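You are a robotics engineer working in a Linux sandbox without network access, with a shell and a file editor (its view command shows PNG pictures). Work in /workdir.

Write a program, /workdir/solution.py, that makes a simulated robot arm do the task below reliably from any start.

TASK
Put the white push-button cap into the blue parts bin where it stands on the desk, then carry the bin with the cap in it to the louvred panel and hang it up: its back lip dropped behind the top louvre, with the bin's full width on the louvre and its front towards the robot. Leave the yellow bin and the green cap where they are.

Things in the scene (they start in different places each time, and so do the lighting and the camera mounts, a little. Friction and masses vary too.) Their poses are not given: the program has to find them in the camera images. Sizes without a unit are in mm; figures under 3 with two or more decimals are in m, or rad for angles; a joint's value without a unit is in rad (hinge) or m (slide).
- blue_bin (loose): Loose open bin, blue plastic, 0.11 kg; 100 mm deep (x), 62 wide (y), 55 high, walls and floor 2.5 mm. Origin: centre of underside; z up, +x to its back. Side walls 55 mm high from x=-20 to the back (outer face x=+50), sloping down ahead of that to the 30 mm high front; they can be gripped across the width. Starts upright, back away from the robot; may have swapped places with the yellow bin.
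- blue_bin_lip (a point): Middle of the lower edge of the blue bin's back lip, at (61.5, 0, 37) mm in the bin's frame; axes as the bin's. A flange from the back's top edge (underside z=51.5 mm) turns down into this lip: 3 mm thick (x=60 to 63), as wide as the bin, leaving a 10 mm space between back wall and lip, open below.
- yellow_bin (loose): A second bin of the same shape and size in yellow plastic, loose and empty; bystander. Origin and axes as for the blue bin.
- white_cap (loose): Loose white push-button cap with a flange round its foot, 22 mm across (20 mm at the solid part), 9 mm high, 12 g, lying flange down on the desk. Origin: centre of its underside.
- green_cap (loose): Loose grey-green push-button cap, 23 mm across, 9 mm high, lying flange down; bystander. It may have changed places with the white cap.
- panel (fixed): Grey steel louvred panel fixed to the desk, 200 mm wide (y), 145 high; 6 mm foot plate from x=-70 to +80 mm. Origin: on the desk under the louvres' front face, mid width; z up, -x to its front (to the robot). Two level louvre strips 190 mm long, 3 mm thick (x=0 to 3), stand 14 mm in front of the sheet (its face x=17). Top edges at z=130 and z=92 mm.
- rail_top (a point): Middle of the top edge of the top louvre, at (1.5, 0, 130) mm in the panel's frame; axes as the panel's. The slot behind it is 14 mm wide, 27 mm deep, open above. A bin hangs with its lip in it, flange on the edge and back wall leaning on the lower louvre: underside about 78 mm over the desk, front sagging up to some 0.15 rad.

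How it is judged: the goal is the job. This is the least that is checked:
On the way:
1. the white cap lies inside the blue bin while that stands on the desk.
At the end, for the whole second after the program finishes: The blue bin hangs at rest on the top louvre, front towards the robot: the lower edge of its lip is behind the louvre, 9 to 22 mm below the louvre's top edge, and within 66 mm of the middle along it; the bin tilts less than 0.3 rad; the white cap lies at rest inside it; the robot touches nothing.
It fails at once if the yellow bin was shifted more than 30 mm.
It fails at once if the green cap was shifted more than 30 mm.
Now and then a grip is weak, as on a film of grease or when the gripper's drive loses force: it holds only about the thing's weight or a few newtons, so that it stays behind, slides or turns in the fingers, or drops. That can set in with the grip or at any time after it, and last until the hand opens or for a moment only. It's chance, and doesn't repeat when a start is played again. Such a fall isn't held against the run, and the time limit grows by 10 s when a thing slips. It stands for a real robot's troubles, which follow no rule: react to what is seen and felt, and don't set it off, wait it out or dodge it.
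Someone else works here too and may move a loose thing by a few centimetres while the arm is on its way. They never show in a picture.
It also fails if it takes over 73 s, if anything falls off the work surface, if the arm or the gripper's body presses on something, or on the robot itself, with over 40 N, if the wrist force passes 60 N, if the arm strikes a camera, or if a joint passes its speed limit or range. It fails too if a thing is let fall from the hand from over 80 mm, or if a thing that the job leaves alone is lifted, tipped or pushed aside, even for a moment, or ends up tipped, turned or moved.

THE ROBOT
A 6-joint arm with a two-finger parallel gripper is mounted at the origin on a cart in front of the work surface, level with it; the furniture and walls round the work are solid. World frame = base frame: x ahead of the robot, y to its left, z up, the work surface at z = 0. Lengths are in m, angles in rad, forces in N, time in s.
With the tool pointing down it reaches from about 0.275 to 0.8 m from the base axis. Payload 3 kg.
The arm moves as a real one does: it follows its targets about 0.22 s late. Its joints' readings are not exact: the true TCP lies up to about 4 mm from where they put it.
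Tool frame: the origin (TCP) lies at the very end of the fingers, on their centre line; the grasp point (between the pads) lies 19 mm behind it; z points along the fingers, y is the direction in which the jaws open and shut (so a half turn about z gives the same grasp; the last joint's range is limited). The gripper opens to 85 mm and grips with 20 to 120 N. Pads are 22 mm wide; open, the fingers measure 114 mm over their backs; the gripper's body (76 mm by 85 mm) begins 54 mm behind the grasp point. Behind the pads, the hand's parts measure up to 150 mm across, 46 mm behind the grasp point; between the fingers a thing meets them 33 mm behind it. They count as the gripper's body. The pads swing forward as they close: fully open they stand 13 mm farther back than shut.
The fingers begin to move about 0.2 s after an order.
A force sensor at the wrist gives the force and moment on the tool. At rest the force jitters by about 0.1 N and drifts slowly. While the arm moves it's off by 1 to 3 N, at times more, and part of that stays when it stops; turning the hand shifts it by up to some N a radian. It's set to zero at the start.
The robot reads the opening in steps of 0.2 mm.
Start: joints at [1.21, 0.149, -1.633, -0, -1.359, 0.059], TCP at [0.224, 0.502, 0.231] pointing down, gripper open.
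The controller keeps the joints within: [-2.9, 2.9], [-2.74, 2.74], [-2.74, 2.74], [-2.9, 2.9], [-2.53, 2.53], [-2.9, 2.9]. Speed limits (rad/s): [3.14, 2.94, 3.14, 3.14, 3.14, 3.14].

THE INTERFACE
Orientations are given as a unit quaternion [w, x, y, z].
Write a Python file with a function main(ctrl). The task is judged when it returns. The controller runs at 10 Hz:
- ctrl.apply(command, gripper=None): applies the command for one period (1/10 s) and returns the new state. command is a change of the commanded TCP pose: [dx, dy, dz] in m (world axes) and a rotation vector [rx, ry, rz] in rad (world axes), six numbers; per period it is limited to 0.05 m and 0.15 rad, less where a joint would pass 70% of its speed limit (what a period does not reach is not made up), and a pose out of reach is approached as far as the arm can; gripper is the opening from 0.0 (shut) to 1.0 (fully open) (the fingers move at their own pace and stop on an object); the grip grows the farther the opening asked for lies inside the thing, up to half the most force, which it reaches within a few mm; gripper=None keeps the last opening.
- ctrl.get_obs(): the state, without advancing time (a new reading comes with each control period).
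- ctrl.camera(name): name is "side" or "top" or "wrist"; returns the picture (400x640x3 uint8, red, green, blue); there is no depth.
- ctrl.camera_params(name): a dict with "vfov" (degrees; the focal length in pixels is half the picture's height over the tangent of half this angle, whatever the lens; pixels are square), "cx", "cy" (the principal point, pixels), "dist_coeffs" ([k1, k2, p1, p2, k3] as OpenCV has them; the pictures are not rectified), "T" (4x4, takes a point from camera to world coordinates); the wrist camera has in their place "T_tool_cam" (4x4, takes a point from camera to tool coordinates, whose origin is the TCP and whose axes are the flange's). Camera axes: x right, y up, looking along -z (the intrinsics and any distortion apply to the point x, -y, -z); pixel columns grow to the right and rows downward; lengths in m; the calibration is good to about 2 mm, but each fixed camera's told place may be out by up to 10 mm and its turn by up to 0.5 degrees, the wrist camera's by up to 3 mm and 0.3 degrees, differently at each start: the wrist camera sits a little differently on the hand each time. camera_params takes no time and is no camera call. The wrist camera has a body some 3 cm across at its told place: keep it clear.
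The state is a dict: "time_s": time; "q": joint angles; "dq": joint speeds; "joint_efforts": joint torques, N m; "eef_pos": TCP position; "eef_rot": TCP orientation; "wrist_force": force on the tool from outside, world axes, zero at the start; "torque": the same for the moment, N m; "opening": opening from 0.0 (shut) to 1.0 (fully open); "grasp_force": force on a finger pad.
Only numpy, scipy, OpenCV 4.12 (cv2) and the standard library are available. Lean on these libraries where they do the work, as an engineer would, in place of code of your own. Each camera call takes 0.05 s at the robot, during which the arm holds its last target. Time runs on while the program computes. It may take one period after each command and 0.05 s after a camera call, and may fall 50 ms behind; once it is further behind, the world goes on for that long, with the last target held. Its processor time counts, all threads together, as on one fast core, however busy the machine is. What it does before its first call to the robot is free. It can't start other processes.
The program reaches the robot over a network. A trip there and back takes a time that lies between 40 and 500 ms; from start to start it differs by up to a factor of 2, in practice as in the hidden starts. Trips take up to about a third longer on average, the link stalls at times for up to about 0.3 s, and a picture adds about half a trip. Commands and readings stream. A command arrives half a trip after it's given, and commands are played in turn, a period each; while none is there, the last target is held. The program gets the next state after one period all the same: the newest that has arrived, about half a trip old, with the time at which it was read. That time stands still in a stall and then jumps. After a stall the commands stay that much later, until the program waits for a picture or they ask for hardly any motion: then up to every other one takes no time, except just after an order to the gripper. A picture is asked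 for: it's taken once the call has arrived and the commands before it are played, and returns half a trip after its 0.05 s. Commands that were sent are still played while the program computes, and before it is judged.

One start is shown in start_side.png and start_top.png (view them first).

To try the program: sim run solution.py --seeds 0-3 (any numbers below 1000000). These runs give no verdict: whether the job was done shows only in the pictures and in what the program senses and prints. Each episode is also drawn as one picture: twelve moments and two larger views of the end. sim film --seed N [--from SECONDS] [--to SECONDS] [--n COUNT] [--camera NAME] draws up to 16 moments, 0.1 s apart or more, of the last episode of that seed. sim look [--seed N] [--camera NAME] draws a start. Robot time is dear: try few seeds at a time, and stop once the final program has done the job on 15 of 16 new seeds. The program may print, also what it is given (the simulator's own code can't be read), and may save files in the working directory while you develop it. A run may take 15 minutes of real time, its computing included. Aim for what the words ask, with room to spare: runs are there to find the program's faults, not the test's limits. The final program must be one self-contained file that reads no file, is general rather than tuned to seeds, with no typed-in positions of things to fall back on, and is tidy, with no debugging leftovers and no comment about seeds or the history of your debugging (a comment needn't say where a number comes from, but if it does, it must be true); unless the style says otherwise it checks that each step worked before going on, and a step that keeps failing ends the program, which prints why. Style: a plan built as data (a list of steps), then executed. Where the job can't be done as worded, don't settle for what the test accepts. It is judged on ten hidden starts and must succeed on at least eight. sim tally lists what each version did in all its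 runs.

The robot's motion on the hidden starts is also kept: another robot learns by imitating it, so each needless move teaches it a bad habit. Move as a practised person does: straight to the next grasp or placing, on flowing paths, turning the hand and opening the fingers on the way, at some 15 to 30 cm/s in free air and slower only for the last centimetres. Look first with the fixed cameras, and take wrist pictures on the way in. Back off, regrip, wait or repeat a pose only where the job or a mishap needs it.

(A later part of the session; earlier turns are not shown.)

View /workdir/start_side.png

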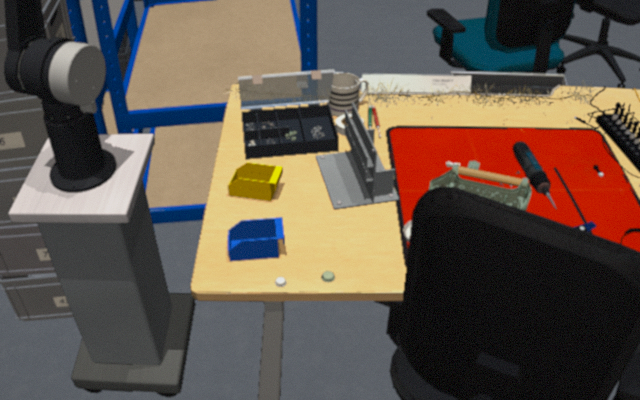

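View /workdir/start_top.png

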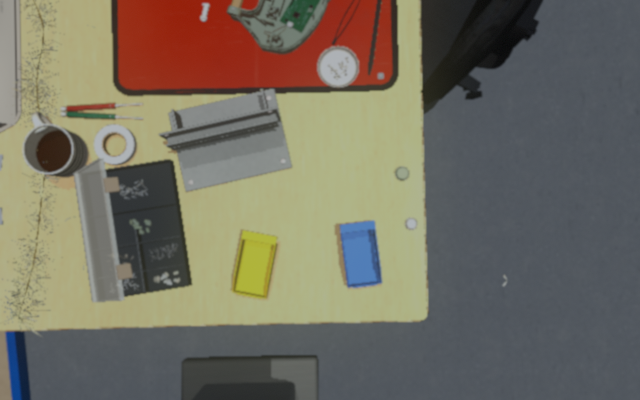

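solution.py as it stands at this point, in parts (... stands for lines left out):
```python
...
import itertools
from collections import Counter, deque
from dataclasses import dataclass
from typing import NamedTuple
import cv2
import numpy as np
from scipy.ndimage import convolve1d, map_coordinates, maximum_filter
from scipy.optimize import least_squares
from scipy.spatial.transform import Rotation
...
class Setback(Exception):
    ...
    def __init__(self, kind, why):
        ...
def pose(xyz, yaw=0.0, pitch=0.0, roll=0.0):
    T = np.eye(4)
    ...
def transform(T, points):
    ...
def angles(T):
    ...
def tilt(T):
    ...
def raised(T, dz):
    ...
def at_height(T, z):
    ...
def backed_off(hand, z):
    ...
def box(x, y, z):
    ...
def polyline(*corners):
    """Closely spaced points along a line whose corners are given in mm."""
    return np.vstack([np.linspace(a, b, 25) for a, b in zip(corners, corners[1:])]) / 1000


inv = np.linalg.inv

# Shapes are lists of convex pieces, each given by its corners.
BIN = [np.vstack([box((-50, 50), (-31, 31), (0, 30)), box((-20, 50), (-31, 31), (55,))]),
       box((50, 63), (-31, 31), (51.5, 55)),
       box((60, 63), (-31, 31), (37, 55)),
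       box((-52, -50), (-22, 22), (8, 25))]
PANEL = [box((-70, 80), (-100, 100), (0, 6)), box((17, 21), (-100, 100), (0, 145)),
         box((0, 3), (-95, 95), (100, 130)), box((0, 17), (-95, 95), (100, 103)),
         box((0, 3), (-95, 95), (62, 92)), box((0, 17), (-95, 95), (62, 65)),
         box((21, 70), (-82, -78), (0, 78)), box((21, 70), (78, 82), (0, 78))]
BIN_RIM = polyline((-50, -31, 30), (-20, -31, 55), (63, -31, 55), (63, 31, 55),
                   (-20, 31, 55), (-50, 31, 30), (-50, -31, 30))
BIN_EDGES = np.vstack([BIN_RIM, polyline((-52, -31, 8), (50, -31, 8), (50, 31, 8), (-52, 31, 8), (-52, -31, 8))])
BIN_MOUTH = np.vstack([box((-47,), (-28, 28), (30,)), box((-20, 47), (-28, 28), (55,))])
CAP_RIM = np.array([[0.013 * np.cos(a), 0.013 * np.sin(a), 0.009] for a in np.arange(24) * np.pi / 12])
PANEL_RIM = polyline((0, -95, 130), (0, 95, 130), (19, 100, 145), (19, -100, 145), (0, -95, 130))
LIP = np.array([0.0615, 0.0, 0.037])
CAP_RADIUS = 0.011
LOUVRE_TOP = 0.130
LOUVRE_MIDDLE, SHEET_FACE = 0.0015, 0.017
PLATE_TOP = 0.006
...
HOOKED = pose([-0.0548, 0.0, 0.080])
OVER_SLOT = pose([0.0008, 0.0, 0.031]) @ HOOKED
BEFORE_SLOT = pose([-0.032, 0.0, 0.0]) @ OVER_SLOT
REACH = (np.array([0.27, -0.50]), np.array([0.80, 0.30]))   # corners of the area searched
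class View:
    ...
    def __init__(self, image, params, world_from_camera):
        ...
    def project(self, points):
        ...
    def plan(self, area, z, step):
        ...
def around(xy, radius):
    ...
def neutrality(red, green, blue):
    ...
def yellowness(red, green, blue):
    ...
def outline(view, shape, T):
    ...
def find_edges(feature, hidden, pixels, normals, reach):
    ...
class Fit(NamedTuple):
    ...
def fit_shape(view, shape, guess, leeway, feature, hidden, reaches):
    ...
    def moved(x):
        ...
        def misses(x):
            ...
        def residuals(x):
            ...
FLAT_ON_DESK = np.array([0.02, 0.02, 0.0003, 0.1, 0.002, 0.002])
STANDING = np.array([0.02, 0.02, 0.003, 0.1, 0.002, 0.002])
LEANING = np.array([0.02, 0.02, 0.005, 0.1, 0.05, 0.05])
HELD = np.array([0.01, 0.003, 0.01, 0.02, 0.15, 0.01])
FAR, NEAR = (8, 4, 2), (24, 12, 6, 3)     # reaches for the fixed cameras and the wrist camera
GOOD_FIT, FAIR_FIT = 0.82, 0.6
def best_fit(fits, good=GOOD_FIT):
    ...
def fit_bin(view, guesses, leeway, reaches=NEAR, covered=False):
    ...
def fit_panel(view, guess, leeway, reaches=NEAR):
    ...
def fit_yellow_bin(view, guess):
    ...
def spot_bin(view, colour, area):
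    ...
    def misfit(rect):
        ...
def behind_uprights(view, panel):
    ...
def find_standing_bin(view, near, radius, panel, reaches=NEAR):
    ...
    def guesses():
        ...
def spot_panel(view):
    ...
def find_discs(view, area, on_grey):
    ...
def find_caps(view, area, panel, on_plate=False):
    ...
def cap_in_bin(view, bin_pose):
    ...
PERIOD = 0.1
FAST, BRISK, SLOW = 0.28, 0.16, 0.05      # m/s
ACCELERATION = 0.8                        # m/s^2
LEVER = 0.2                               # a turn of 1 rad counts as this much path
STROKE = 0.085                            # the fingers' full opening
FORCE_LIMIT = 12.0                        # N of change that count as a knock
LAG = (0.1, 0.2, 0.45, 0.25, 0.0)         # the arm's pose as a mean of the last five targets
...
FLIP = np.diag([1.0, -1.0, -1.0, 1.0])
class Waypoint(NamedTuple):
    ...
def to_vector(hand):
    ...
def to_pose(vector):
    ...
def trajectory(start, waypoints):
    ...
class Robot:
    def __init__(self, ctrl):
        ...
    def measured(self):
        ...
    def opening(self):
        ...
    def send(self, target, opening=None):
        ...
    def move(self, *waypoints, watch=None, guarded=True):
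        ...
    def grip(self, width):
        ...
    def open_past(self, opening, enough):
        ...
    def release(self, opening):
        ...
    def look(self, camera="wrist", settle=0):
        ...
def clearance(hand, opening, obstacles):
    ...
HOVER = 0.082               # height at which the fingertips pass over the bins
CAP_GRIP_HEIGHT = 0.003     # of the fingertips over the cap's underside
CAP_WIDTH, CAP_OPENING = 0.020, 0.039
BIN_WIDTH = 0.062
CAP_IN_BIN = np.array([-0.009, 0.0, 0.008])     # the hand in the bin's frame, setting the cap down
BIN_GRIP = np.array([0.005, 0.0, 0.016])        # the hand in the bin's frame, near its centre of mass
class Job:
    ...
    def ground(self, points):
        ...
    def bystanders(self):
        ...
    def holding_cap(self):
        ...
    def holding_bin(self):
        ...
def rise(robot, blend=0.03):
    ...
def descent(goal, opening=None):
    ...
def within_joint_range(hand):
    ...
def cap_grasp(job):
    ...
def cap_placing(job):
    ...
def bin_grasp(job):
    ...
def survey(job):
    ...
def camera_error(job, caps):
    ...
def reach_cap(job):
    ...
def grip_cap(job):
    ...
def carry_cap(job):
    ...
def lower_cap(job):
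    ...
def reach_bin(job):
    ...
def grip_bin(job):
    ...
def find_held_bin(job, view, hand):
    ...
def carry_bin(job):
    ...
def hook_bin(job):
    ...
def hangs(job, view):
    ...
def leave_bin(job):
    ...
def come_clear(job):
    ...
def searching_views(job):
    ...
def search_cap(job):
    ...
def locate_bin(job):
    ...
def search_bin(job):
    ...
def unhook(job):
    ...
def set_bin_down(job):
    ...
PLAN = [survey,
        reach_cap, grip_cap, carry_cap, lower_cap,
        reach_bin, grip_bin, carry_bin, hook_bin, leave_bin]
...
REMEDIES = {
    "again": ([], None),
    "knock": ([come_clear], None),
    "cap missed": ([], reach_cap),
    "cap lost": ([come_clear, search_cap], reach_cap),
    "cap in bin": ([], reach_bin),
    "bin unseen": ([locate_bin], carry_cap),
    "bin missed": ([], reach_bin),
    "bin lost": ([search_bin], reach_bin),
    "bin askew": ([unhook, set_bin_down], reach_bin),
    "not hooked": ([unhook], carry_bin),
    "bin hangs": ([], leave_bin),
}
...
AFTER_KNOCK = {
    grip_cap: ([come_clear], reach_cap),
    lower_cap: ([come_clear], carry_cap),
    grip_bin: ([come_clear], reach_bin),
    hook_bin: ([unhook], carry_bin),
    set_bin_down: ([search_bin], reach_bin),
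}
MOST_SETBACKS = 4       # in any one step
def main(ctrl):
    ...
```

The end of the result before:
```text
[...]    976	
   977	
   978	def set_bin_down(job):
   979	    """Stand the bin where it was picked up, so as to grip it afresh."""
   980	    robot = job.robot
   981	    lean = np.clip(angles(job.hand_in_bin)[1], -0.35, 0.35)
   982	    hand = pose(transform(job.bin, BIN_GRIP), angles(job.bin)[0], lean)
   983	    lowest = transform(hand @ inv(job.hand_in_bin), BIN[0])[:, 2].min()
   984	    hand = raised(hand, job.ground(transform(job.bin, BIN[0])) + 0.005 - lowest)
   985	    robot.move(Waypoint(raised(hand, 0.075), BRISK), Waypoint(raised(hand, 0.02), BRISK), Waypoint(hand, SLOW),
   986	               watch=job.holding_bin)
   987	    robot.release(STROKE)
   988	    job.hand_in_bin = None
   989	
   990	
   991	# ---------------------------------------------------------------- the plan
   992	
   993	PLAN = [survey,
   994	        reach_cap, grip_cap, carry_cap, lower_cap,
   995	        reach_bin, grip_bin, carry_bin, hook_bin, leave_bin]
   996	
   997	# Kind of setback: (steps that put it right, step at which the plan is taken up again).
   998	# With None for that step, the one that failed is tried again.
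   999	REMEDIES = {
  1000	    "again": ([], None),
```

```bash
cd /workdir && python3 - <<'E'
s=open('solution.py').read()
a="BIN_EDGES = np.vstack([BIN_RIM, polyline((-52, -31, 8), (50, -31, 8), (50, 31, 8), (-52, 31, 8), (-52, -31, 8))])"
b="BIN_FOOT = polyline((-52, -31, 8), (50, -31, 8), (50, 31, 8), (-52, 31, 8), (-52, -31, 8))\nBIN_EDGES = np.vstack([BIN_RIM, BIN_FOOT])"
assert a in s
open('solution.py','w').write(s.replace(a,b))
E
sed -n 995,1100p solution.py; python3 -m py_compile solution.py; awk 'length>112' solution.py; sim run solution.py --seeds 300-307
```

```text
        reach_cap, grip_cap, carry_cap, lower_cap,
        reach_bin, grip_bin, carry_bin, hook_bin, leave_bin]

# Kind of setback: (steps that put it right, step at which the plan is taken up again).
# With None for that step, the one that failed is tried again.
REMEDIES = {
    "again": ([], None),
    "knock": ([come_clear], None),
    "cap missed": ([], reach_cap),
    "cap lost": ([come_clear, search_cap], reach_cap),
    "cap in bin": ([], reach_bin),
    "bin unseen": ([locate_bin], carry_cap),
    "bin missed": ([], reach_bin),
    "bin lost": ([search_bin], reach_bin),
    "bin askew": ([unhook, set_bin_down], reach_bin),
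    "not hooked": ([unhook], carry_bin),
    "bin hangs": ([], leave_bin),
}

# After a knock in one of these steps, the hand looks again before its next try.
AFTER_KNOCK = {
    grip_cap: ([come_clear], reach_cap),
    lower_cap: ([come_clear], carry_cap),
    grip_bin: ([come_clear], reach_bin),
    hook_bin: ([unhook], carry_bin),
    set_bin_down: ([search_bin], reach_bin),
}

MOST_SETBACKS = 4       # in any one step


def main(ctrl):
    job = Job(Robot(ctrl))
    todo, setbacks = list(PLAN), Counter()
    while todo:
        step = todo.pop(0)
        try:
            step(job)
        except Setback as setback:
            setbacks[step] += 1
            if setback.kind == "fatal" or setbacks[step] > MOST_SETBACKS:
                print(f"Giving up in {step.__name__}: {setback}.")
                return
            print(f"{job.robot.state['time_s']:.1f} s, {step.__name__}: {setback}.")
            remedy, resume = REMEDIES[setback.kind]
            if setback.kind == "knock":
                remedy, resume = AFTER_KNOCK.get(step, (remedy, resume))
            todo = remedy + ([step] + todo if resume is None else PLAN[PLAN.index(resume):])
    print("Done: the bin hangs on the top louvre with the cap in it.")
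seed 300: ran (20.16 s, 0.41 s of it while the program computed)
  peaks (forces smoothed over 0.04 s; joint_speed as a share of its limit): {'wrist_N': 23.91, 'joint_speed': 0.43}; upsets: ['white_cap was moved 15 mm at 3.8 s']
  printed:
    Done: the bin hangs on the top louvre with the cap in it.
seed 301: ran (20.87 s, 0.81 s of it while the program computed)
  peaks (forces smoothed over 0.04 s; joint_speed as a share of its limit): {'wrist_N': 29.08, 'joint_speed': 0.42}; upsets: ['white_cap was moved 23 mm at 4.0 s']
  printed:
    Done: the bin hangs on the top louvre with the cap in it.
seed 302: ran (21.26 s, 1.05 s of it while the program computed)
  peaks (forces smoothed over 0.04 s; joint_speed as a share of its limit): {'wrist_N': 27.76, 'joint_speed': 0.43}; upsets: ['white_cap was moved 35 mm at 4.2 s']
  printed:
    Done: the bin hangs on the top louvre with the cap in it.
seed 303: ran (19.79 s, 0.39 s of it while the program computed)
  peaks (forces smoothed over 0.04 s; joint_speed as a share of its limit): {'wrist_N': 22.78, 'joint_speed': 0.43}
  printed:
    Done: the bin hangs on the top louvre with the cap in it.
seed 304: ran (20.96 s, 0.35 s of it while the program computed)
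  peaks (forces smoothed over 0.04 s; joint_speed as a share of its limit): {'wrist_N': 29.15, 'joint_speed': 0.42}
  printed:
    Done: the bin hangs on the top louvre with the cap in it.
seed 305: ran (20.83 s, 0.39 s of it while the program computed)
  peaks (forces smoothed over 0.04 s; joint_speed as a share of its limit): {'wrist_N': 22.73, 'joint_speed': 0.43}; upsets: ['white_cap was moved 32 mm at 3.4 s']
  printed:
    Done: the bin hangs on the top louvre with the cap in it.
seed 306: ran (20.19 s, 0.18 s of it while the program computed)
  peaks (forces smoothed over 0.04 s; joint_speed as a share of its limit): {'wrist_N': 25.78, 'joint_speed': 0.42}; upsets: ['white_cap was moved 31 mm at 3.4 s']
  printed:
    Done: the bin hangs on the top louvre with the cap in it.
seed 307: ran (20.07 s, 0.28 s of it while the program computed)
  peaks (forces smoothed over 0.04 s; joint_speed as a share of its limit): {'wrist_N': 23.21, 'joint_speed': 0.43}
  printed:
    Done: the bin hangs on the top louvre with the cap in it.
seed 300 drawn, picture: /workdir/pics/film_107_300.png
seed 301 drawn, picture: /workdir/pics/film_107_301.png
seed 302 drawn, picture: /workdir/pics/film_107_302.png
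seed 303 drawn, picture: /workdir/pics/film_107_303.png
seed 304 drawn, picture: /workdir/pics/film_107_304.png
seed 305 drawn, picture: /workdir/pics/film_107_305.png
seed 306 drawn, picture: /workdir/pics/film_107_306.png
seed 307 drawn, picture: /workdir/pics/film_107_307.png
8 run
```

```bash
cd /workdir && sim run solution.py --seeds 308-315
```

View /workdir/pics/film_107_302.png

```text
seed 308: ran (20.29 s, 0.46 s of it while the program computed)
  peaks (forces smoothed over 0.04 s; joint_speed as a share of its limit): {'wrist_N': 24.11, 'joint_speed': 0.43}; upsets: ['white_cap was moved 21 mm at 3.6 s']
  printed:
    Done: the bin hangs on the top louvre with the cap in it.
seed 309: ran (21.53 s, 0.44 s of it while the program computed)
  peaks (forces smoothed over 0.04 s; joint_speed as a share of its limit): {'wrist_N': 33.31, 'joint_speed': 0.42}
  printed:
    Done: the bin hangs on the top louvre with the cap in it.
seed 310: ran (24.67 s, 0.34 s of it while the program computed)
  peaks (forces smoothed over 0.04 s; joint_speed as a share of its limit): {'wrist_N': 24.85, 'joint_speed': 0.43}
  printed:
    7.0 s, carry_cap: the cap has slipped out of the fingers.
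    Done: the bin hangs on the top louvre with the cap in it.
seed 311: ran (19.94 s, 0.23 s of it while the program computed)
  peaks (forces smoothed over 0.04 s; joint_speed as a share of its limit): {'wrist_N': 36.11, 'joint_speed': 0.42}
  printed:
    Done: the bin hangs on the top louvre with the cap in it.
seed 312: ran (20.78 s, 0.62 s of it while the program computed)
  peaks (forces smoothed over 0.04 s; joint_speed as a share of its limit): {'wrist_N': 22.44, 'joint_speed': 0.43}; upsets: ['white_cap was moved 31 mm at 4.1 s']
  printed:
    Done: the bin hangs on the top louvre with the cap in it.
seed 313: ran (20.9 s, 0.65 s of it while the program computed)
  peaks (forces smoothed over 0.04 s; joint_speed as a share of its limit): {'wrist_N': 24.74, 'joint_speed': 0.43}; upsets: ['white_cap was moved 16 mm at 3.6 s']
  printed:
    Done: the bin hangs on the top louvre with the cap in it.
seed 314: ran (20.72 s, 0.64 s of it while the program computed)
  peaks (forces smoothed over 0.04 s; joint_speed as a share of its limit): {'wrist_N': 30.42, 'joint_speed': 0.42}; upsets: ['white_cap was moved 18 mm at 3.8 s']
  printed:
    Done: the bin hangs on the top louvre with the cap in it.
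seed 315: ran (20.2 s, 0.34 s of it while the program computed)
  peaks (forces smoothed over 0.04 s; joint_speed as a share of its limit): {'wrist_N': 33.33, 'joint_speed': 0.42}
  printed:
    Done: the bin hangs on the top louvre with the cap in it.
seed 308 drawn, picture: /workdir/pics/film_115_308.png
seed 309 drawn, picture: /workdir/pics/film_115_309.png
seed 310 drawn, picture: /workdir/pics/film_115_310.png
seed 311 drawn, picture: /workdir/pics/film_115_311.png
seed 312 drawn, picture: /workdir/pics/film_115_312.png
seed 313 drawn, picture: /workdir/pics/film_115_313.png
seed 314 drawn, picture: /workdir/pics/film_115_314.png
seed 315 drawn, picture: /workdir/pics/film_115_315.png
8 run
```

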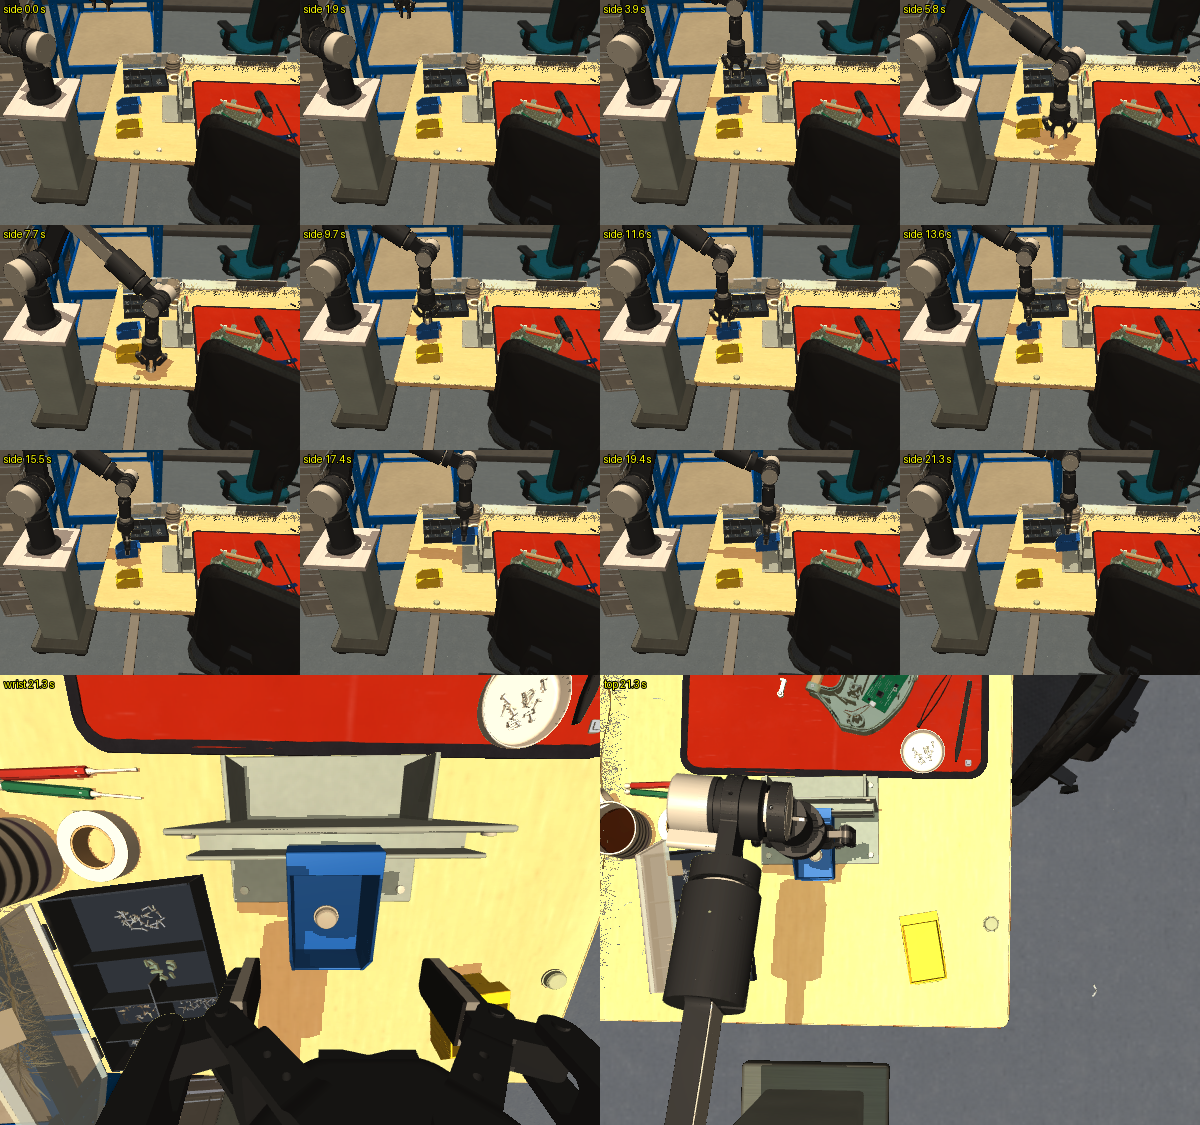

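```bash
cd /workdir && python3 - <<'E'
import cv2,glob,numpy as np
T=[];S=[]
for s in range(300,316):
    im=cv2.imread(glob.glob(f'pics/film_1[01][57]_{s}.png')[0])
    w=im[675+110:675+370,130:530].copy()
    cv2.putText(w,str(s),(5,20),0,0.7,(0,0,0),2);T.append(w)
    a=im[70:175,90:210];b=im[450+70:450+175,900+90:900+210]
    p=cv2.resize(np.hstack([a,b]),None,fx=1.7,fy=1.7,interpolation=cv2.INTER_CUBIC)
    cv2.putText(p,str(s),(5,20),0,0.7,(0,0,255),2);S.append(p)
g=lambda T:np.vstack([np.hstack(T[i:i+4]) for i in range(0,16,4)])
cv2.imwrite('ends.png',g(T));cv2.imwrite('sides.png',g(S))
E
sim tally
```

View /workdir/ends.png

View /workdir/sides.png

```text
versions 1-14: 72 runs
version 15, dev_34.py: 1 runs, on seeds 34; peak wrist force 29 N, highest fall 63 mm, largest shift of a thing to be left alone 0 mm
version 16, dev_38.py: 1 runs, on seeds 38; peak wrist force 29 N, highest fall 60 mm, largest shift of a thing to be left alone 0 mm
version 17, dev_37.py: 1 runs, on seeds 37; peak wrist force 24 N, highest fall 160 mm, largest shift of a thing to be left alone 0 mm
version 18, dev_39.py: 1 runs, on seeds 39; peak wrist force 28 N, highest fall 67 mm, largest shift of a thing to be left alone 0 mm
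version 19, dev_40.py: 1 runs, on seeds 40; peak wrist force 25 N, highest fall 50 mm, largest shift of a thing to be left alone 0 mm
version 20, dev_39.py: 1 runs, on seeds 39; peak wrist force 33 N, highest fall 67 mm, largest shift of a thing to be left alone 0 mm
version 21, dev_41.py: 1 runs, on seeds 41; peak wrist force 29 N, highest fall 2 mm, largest shift of a thing to be left alone 0 mm
version 22, dev_15.py: 1 runs, on seeds 15; peak wrist force 27 N, highest fall 32 mm, largest shift of a thing to be left alone 0 mm
version 23, solution.py: 16 runs, on seeds 200-215; peak wrist force 33 N, highest fall 3 mm, largest shift of a thing to be left alone 0 mm
version 24, dev.py: 2 runs, on seeds 205,215; peak wrist force 28 N, highest fall 3 mm, largest shift of a thing to be left alone 0 mm
version 25, dev.py: 1 runs, on seeds 215; peak wrist force 28 N, highest fall 3 mm, largest shift of a thing to be left alone 2 mm
version 26, solution.py as it stands: 16 runs, on seeds 300-315; peak wrist force 36 N, highest fall 4 mm, largest shift of a thing to be left alone 0 mm
```

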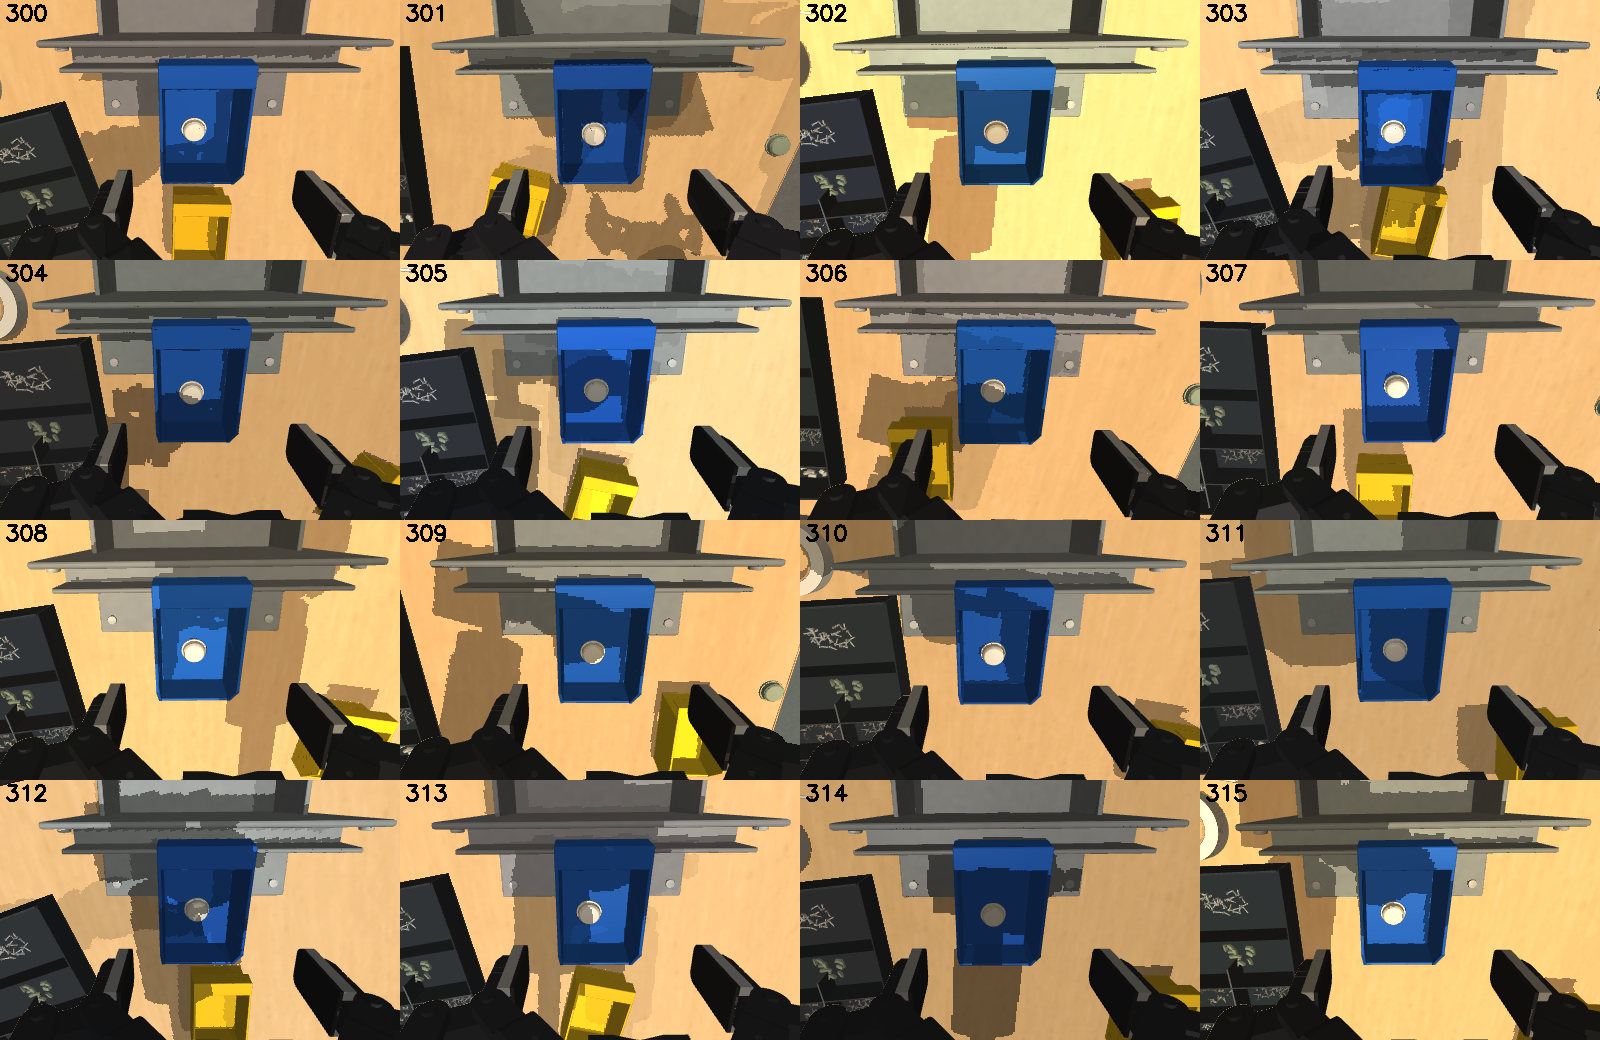

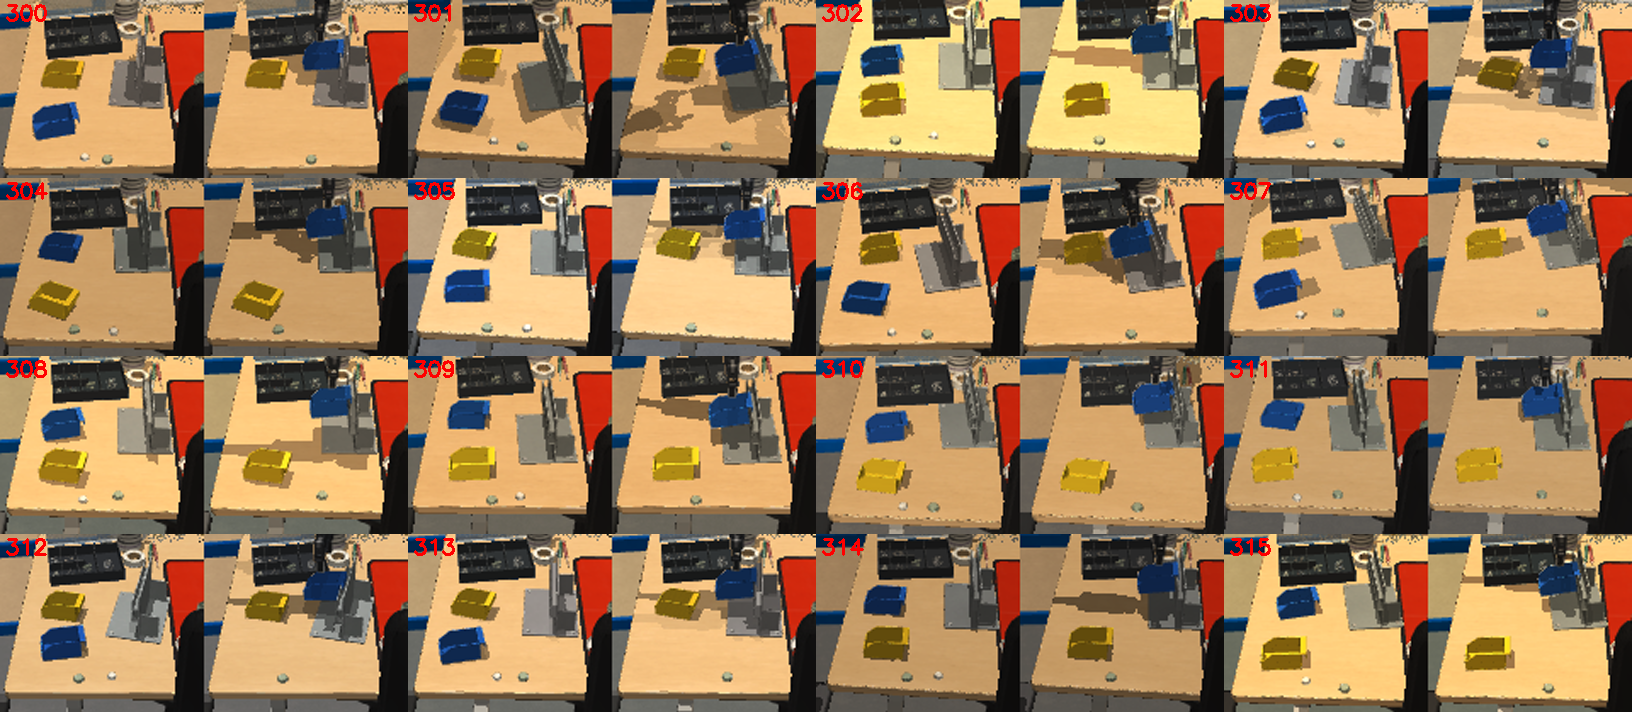

